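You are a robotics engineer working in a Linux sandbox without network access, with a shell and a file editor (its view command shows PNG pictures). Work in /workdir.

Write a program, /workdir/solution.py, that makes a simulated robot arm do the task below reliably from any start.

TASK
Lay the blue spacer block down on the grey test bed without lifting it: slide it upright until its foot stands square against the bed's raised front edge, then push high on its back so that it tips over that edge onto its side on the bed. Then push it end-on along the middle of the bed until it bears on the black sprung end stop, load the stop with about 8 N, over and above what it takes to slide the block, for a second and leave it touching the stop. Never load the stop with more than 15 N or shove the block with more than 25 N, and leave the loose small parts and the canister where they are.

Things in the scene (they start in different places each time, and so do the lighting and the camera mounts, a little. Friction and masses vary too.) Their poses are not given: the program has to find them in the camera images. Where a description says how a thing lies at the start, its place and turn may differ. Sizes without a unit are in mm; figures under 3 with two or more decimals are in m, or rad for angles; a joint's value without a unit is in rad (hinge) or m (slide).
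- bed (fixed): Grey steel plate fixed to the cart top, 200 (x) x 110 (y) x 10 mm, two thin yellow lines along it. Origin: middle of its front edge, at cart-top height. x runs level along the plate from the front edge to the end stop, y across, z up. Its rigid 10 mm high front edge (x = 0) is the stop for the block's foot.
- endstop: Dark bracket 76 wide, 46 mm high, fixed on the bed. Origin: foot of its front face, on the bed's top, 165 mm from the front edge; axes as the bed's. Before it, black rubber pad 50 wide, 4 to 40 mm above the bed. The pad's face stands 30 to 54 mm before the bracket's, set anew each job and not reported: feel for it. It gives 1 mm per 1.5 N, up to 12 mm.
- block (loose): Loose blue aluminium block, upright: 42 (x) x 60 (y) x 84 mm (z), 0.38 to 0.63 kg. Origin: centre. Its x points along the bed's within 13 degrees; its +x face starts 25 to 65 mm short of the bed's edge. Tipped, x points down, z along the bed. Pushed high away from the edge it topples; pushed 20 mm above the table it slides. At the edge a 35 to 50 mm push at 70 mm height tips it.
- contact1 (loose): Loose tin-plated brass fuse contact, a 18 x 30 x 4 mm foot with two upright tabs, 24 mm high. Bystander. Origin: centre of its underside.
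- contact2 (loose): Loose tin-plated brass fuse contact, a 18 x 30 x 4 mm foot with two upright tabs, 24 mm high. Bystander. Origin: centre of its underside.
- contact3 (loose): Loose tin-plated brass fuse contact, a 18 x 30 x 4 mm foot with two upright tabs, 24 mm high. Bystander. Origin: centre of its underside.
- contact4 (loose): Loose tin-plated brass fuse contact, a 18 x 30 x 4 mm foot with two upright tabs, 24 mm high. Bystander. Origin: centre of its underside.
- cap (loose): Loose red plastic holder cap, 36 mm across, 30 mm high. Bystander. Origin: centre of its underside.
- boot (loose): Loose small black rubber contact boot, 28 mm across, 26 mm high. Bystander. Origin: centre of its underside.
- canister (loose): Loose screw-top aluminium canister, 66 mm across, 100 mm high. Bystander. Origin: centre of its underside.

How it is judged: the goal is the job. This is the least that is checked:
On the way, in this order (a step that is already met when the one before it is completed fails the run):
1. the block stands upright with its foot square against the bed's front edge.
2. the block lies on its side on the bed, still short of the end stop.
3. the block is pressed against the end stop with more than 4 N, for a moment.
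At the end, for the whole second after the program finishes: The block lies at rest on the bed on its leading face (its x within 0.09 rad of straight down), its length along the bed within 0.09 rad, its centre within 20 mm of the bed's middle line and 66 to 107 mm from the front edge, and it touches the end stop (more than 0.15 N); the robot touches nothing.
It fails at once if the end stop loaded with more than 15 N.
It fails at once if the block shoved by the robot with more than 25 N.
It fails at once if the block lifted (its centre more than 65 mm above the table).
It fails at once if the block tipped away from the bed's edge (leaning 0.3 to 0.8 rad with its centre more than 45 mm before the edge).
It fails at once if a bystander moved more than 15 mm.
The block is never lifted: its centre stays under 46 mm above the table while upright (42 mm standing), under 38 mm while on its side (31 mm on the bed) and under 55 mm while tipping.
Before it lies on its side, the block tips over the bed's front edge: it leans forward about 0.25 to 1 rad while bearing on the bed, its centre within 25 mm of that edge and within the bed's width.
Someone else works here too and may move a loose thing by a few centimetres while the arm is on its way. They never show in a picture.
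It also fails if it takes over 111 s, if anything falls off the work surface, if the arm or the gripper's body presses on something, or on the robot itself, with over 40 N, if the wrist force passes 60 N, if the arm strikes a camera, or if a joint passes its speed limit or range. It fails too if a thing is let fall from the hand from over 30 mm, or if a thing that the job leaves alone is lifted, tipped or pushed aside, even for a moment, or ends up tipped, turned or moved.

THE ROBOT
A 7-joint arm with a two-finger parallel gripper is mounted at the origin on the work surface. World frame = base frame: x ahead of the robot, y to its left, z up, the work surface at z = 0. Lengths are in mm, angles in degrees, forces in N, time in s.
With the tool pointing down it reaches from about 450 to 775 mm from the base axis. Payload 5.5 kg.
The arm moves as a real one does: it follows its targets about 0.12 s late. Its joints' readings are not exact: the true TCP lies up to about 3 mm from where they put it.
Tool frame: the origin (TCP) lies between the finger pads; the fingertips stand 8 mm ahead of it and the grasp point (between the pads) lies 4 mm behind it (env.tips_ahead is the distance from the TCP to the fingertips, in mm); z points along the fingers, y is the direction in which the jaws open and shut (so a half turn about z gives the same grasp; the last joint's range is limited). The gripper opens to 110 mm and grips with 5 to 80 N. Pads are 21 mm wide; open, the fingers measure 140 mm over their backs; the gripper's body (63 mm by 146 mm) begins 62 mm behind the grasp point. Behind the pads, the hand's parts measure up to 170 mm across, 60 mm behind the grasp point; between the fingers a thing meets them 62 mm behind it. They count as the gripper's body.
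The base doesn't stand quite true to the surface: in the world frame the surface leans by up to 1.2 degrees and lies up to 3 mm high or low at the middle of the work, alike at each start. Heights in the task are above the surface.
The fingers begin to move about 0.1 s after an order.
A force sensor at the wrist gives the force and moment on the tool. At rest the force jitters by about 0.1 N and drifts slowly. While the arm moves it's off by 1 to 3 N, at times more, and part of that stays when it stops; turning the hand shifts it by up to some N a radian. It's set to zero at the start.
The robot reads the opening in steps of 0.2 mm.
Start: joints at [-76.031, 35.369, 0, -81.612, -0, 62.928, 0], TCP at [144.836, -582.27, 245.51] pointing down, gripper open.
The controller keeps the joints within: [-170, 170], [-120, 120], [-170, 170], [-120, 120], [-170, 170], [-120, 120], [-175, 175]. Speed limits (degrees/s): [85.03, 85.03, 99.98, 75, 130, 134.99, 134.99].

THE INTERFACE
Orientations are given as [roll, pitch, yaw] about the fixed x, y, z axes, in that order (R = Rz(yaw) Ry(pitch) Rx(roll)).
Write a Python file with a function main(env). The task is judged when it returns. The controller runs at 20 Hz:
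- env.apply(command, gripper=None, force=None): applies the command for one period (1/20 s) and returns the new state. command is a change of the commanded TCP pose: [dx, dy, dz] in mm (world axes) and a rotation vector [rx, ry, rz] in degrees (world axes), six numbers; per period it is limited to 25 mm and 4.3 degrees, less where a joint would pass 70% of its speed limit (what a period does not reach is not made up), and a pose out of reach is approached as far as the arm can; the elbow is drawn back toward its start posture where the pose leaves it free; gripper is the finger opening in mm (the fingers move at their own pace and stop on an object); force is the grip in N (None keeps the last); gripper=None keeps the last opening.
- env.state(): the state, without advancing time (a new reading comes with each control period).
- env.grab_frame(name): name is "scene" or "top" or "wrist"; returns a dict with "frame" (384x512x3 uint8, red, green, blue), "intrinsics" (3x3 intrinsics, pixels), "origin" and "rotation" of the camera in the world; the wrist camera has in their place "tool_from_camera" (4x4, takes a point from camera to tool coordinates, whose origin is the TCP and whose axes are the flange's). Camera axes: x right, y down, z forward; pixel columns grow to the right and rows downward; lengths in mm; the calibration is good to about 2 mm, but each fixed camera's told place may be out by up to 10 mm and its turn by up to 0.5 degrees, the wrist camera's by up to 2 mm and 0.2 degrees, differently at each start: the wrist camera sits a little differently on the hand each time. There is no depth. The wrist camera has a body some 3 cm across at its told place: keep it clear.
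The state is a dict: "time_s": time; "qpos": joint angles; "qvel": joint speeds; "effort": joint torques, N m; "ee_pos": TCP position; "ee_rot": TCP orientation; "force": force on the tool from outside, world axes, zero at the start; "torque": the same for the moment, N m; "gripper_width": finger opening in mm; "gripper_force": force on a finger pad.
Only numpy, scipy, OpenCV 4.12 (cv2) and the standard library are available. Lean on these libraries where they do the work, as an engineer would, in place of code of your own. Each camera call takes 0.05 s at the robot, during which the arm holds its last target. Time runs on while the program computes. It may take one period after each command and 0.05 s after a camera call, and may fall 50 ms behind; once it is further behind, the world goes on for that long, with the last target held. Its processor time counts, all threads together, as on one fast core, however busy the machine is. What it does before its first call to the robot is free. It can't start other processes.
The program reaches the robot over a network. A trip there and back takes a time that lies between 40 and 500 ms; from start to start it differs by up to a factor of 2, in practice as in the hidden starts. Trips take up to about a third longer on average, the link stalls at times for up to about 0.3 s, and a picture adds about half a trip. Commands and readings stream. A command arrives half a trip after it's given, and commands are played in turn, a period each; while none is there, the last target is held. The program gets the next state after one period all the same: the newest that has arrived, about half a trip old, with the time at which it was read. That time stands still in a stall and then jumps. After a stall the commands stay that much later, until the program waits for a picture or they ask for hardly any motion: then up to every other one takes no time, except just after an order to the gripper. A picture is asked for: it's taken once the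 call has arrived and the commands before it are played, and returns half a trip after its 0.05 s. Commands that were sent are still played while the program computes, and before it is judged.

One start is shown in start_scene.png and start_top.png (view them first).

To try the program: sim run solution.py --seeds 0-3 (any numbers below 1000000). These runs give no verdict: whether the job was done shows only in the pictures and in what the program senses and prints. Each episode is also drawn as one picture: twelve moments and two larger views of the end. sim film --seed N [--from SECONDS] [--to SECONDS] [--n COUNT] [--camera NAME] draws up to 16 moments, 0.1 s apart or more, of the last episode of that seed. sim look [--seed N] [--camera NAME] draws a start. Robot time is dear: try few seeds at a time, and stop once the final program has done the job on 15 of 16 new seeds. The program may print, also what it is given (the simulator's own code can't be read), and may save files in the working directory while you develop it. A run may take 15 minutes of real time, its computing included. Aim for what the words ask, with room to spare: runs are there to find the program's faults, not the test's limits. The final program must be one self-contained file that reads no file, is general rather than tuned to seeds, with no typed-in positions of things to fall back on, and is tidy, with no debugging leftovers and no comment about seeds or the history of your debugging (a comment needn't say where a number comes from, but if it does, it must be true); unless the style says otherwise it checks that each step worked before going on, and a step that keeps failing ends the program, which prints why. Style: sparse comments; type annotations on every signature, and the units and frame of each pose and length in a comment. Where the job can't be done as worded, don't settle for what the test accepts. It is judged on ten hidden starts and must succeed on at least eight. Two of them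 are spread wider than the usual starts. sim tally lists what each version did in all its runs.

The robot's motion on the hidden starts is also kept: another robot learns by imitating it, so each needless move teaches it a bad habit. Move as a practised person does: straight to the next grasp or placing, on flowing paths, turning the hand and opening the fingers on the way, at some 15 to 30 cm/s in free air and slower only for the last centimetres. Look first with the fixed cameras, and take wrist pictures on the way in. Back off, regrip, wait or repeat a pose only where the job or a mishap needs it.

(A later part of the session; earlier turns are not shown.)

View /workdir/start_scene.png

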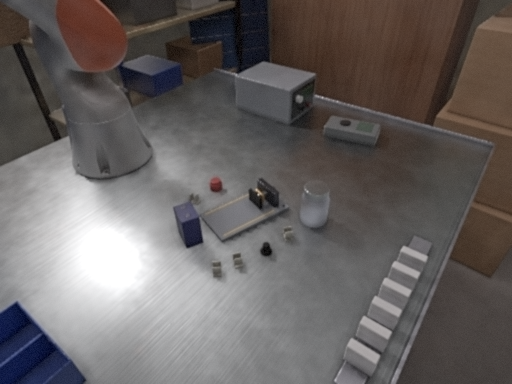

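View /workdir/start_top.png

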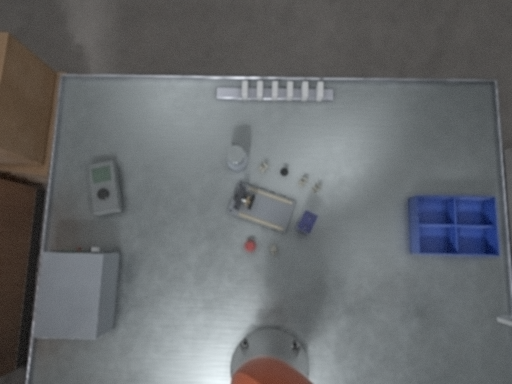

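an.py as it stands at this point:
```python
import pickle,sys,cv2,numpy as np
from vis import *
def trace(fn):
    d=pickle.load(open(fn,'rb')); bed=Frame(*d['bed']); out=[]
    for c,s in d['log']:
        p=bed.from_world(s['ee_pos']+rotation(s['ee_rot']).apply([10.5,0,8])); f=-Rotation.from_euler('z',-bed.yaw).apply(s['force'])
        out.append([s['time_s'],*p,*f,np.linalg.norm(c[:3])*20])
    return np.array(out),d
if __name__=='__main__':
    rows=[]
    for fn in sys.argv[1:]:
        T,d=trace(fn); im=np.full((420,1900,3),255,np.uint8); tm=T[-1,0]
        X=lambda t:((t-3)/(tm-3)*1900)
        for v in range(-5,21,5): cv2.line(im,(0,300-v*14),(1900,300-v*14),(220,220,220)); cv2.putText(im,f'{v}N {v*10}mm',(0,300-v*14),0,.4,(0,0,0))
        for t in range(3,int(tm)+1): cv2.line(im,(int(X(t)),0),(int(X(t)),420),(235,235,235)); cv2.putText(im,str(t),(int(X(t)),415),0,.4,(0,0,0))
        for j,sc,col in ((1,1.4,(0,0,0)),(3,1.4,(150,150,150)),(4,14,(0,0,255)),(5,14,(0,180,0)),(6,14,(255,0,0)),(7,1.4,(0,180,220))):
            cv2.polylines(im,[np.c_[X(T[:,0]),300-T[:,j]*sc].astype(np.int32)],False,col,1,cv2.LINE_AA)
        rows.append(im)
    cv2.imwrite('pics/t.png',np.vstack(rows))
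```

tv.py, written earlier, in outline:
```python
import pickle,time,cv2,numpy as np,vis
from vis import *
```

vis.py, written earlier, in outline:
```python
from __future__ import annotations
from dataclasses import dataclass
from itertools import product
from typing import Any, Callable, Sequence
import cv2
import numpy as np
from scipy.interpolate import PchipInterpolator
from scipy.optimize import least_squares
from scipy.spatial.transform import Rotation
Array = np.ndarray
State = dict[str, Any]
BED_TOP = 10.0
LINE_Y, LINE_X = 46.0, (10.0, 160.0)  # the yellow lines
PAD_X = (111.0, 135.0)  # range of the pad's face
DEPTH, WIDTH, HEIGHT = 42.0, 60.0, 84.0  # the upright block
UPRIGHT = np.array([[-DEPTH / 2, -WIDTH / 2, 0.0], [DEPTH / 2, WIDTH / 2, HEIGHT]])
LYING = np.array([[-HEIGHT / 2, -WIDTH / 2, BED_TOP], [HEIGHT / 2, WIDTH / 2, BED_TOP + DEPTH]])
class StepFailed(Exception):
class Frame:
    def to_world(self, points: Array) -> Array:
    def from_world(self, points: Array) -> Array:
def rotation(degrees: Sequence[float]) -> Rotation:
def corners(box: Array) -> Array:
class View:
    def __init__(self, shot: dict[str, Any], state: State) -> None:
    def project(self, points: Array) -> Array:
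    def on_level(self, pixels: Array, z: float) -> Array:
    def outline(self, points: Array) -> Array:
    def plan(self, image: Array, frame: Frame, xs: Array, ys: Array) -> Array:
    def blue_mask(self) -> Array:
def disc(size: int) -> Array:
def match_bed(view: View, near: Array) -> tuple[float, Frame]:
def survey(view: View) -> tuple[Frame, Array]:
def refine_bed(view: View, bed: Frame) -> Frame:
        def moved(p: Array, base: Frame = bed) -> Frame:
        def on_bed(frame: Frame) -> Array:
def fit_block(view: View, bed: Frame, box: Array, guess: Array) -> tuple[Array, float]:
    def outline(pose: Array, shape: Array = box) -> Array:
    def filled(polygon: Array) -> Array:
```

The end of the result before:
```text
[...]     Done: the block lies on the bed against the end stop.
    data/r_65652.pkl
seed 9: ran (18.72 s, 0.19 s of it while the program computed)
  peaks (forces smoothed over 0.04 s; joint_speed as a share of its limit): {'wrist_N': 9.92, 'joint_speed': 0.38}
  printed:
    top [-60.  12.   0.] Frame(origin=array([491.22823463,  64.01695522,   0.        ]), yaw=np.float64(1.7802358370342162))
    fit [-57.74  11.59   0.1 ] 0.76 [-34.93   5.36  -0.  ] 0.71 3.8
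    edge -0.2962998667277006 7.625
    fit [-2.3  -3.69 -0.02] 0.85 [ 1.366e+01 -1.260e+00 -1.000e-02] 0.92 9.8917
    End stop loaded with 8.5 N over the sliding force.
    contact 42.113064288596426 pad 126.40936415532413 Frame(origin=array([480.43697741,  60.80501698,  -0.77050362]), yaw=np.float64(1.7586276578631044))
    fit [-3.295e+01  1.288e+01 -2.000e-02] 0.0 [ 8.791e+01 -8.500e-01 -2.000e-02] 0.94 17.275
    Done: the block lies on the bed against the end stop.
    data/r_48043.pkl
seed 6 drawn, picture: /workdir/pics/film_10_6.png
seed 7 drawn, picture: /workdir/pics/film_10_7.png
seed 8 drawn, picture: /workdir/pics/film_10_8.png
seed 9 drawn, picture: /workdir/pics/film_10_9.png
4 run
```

```bash
cd /workdir; python3 an.py data/r_64347.pkl data/r_56567.pkl data/r_65652.pkl data/r_48043.pkl; cat > ov.py <<'E'
import sys,pickle
from tv import *
rows=[]
for f in sys.argv[1:]:
    d=pickle.load(open(f,'rb')); bed=Frame(*d['bed']); row=[]
    S=[s for s in d['shots'] if s['name']=='wrist']
    for s,box,g in zip((S[0],S[1],S[-1]),(UPRIGHT,LYING,LYING),(-65,12,85)):
        v=View(s,s['state']); p,q=fit_block(v,bed,box,np.array([g,0,0.])); print(f,p.round(2),round(q,2))
        im=draw(v,bed,p,box,((s['frame']/255)**.7*255).astype(np.uint8))
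        cv2.drawContours(im,cv2.findContours(v.blue_mask(),cv2.RETR_LIST,cv2.CHAIN_APPROX_NONE)[0],-1,(0,255,255)); row.append(im)
    rows.append(np.hstack(row))
cv2.imwrite('pics/m.png',np.vstack(rows))
E
python3 ov.py data/r_64347.pkl data/r_56567.pkl data/r_65652.pkl data/r_48043.pkl
```

View /workdir/pics/t.png

View /workdir/pics/m.png

```text
data/r_64347.pkl [-48.86   3.99  -0.07] 0.98
data/r_64347.pkl [11.02  1.84  0.03] 0.97
data/r_64347.pkl [88.81 -0.35 -0.  ] 0.98
data/r_56567.pkl [-73.77  10.44   0.15] 0.93
data/r_56567.pkl [12.    1.69  0.03] 0.98
data/r_56567.pkl [9.146e+01 9.500e-01 1.000e-02] 0.98
data/r_65652.pkl [-5.33e+01 -2.15e+00 -5.00e-02] 0.99
data/r_65652.pkl [13.07  0.16 -0.  ] 0.99
data/r_65652.pkl [94.89 -0.16  0.  ] 0.99
data/r_48043.pkl [-57.64   7.54   0.07] 0.77
data/r_48043.pkl [ 1.366e+01 -1.260e+00 -1.000e-02] 0.92
data/r_48043.pkl [ 8.791e+01 -8.500e-01 -2.000e-02] 0.94
```

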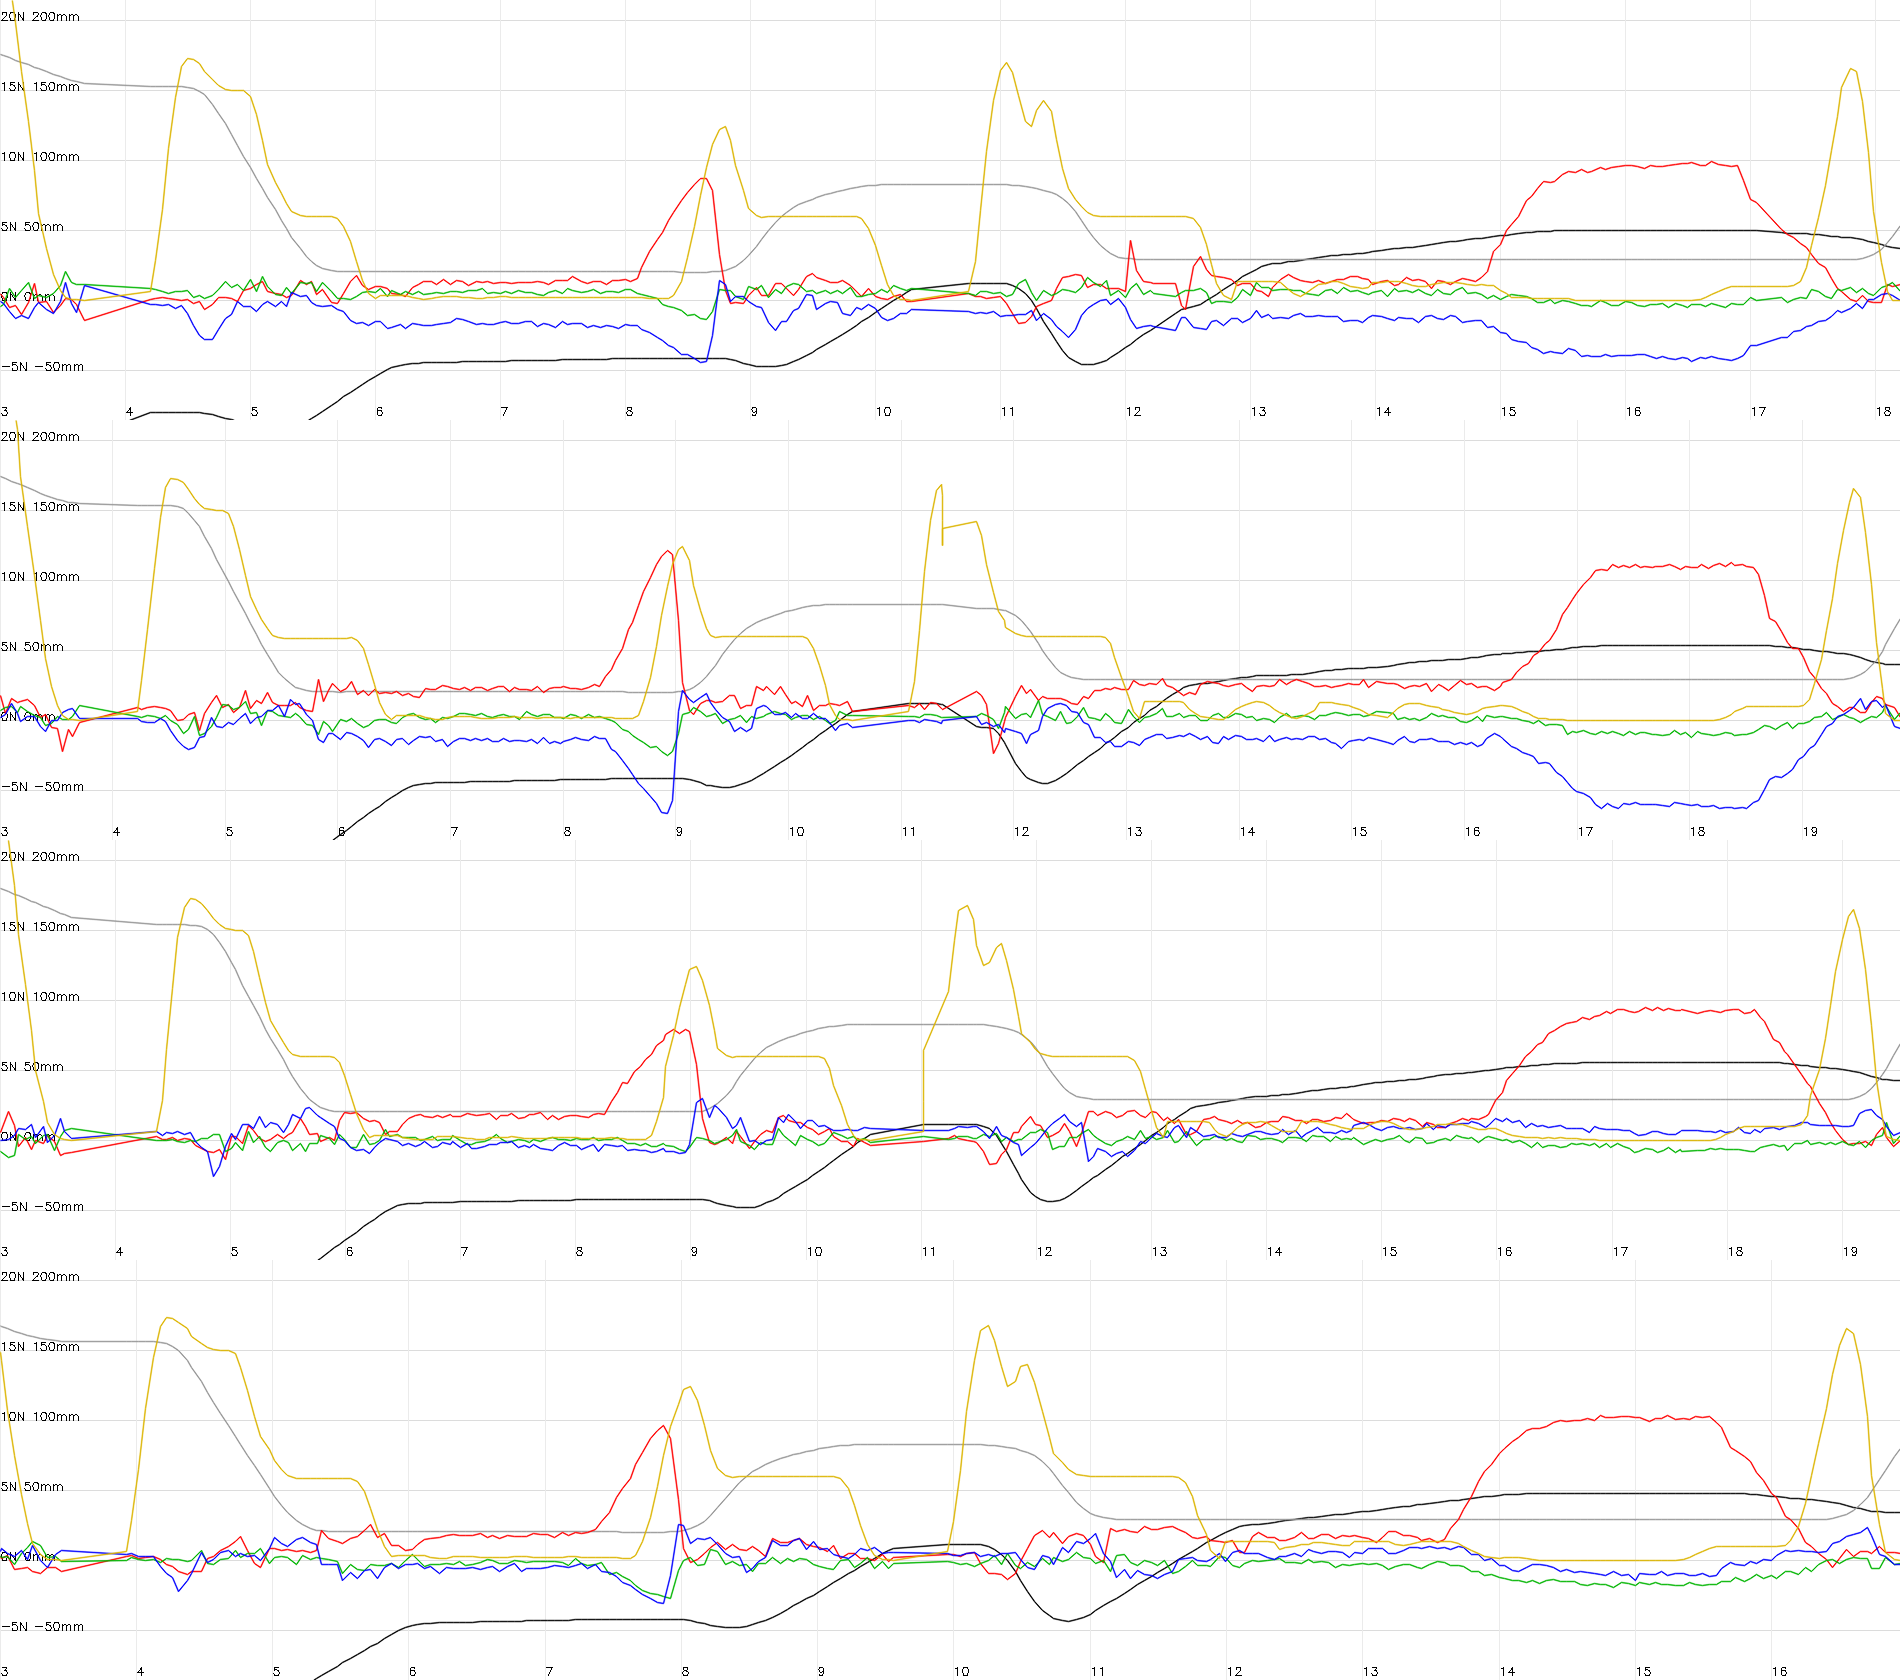

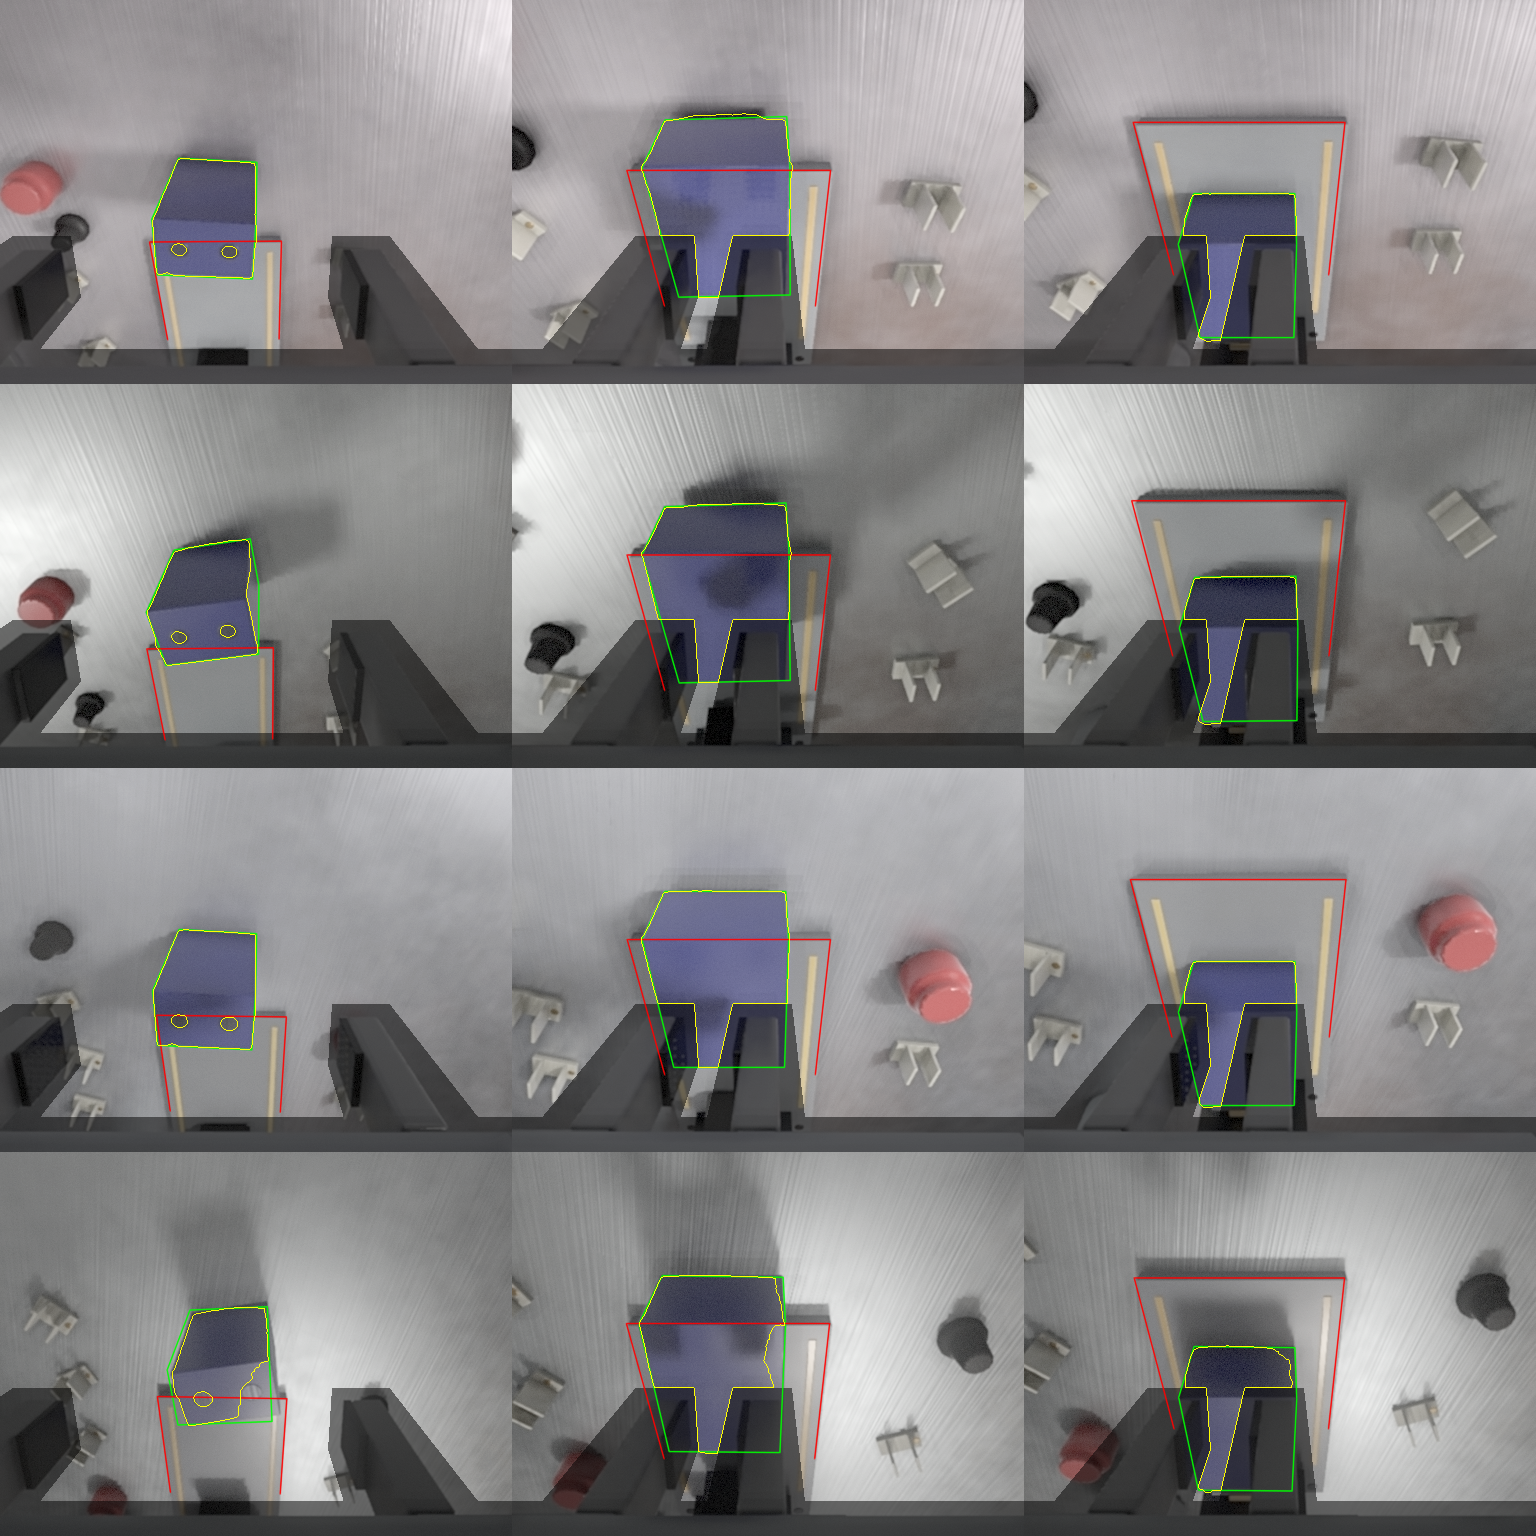

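```bash
cd /workdir; cat > gl.py <<'E'
import pickle,glob
from vis import *
rows=[]
S=[pickle.load(open(f'data/{f}.pkl','rb'))['shots'][1] for f in ('r_48043','r_56567','r_51416')]+[pickle.load(open(f'data/p{k}.pkl','rb'))['w1s'] for k in (2,3)]
for s in S:
    v=View(s,s['state']); r,g,b=cv2.split(v.rgb); a=b-(r+g)/2; a-=np.median(a)
    c=lambda x:cv2.cvtColor(np.clip(x,0,255).astype(np.uint8),cv2.COLOR_GRAY2BGR)
    rows.append(np.hstack([cv2.resize(x[130:370,110:330],None,fx=1.6,fy=1.6) for x in (s['frame'][...,::-1],c(128+(v.blueness-np.median(v.blueness))*600),c(128+a*6))]))
    if len(rows)==1: print(s['frame'][246,150:300:6].tolist(), np.round(a[300,160:290:2]))
cv2.imwrite('pics/m.png',np.vstack(rows))
E
python3 gl.py; sim tally
```

View /workdir/pics/m.png

```text
[[111, 111, 111], [106, 107, 107], [90, 90, 92], [92, 93, 94], [92, 93, 95], [65, 65, 82], [72, 72, 92], [64, 64, 78], [81, 81, 85], [82, 82, 86], [97, 97, 104], [75, 74, 93], [76, 76, 94], [81, 80, 97], [87, 86, 101], [93, 93, 106], [107, 107, 115], [112, 111, 117], [110, 110, 117], [125, 124, 132], [128, 127, 135], [119, 118, 125], [95, 95, 96], [202, 203, 203], [213, 214, 213]] [  0.   0.   1.   1.   1.  -3. -15. -27. -26. -14.  -3.   1.   1.   1.
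   1.   1.   1.   1.   1.   1.   2.   1.   1.   1.   1.   1.   1.   1.
   1.   1.   1.   1.   1.   1.   1.   0.   1.   1.   0.   0.  -0.  -0.
  -0.  -0.  -0.  -0.  -0.  -0.  -1.  -1.  -1.  -1.  -1.  -2.  -5. -13.
 -18. -15.  -8.  -3.  -1.  -1.  -1.  -0.   0.]
version 1, probe.py: 1 runs, on seeds 0; peak wrist force 0 N, highest fall 0 mm, largest shift of a thing to be left alone 0 mm
version 2, probe.py: 3 runs, on seeds 1-3; peak wrist force 2 N, highest fall 0 mm, largest shift of a thing to be left alone 0 mm
version 3, dev.py: 2 runs, on seeds 4-5; peak wrist force 16 N, highest fall 2 mm, largest shift of a thing to be left alone 0 mm
version 4, dev.py: 4 runs, on seeds 6-9; peak wrist force 13 N, highest fall 3 mm, largest shift of a thing to be left alone 0 mm
The program as it stands hasn't run.
```

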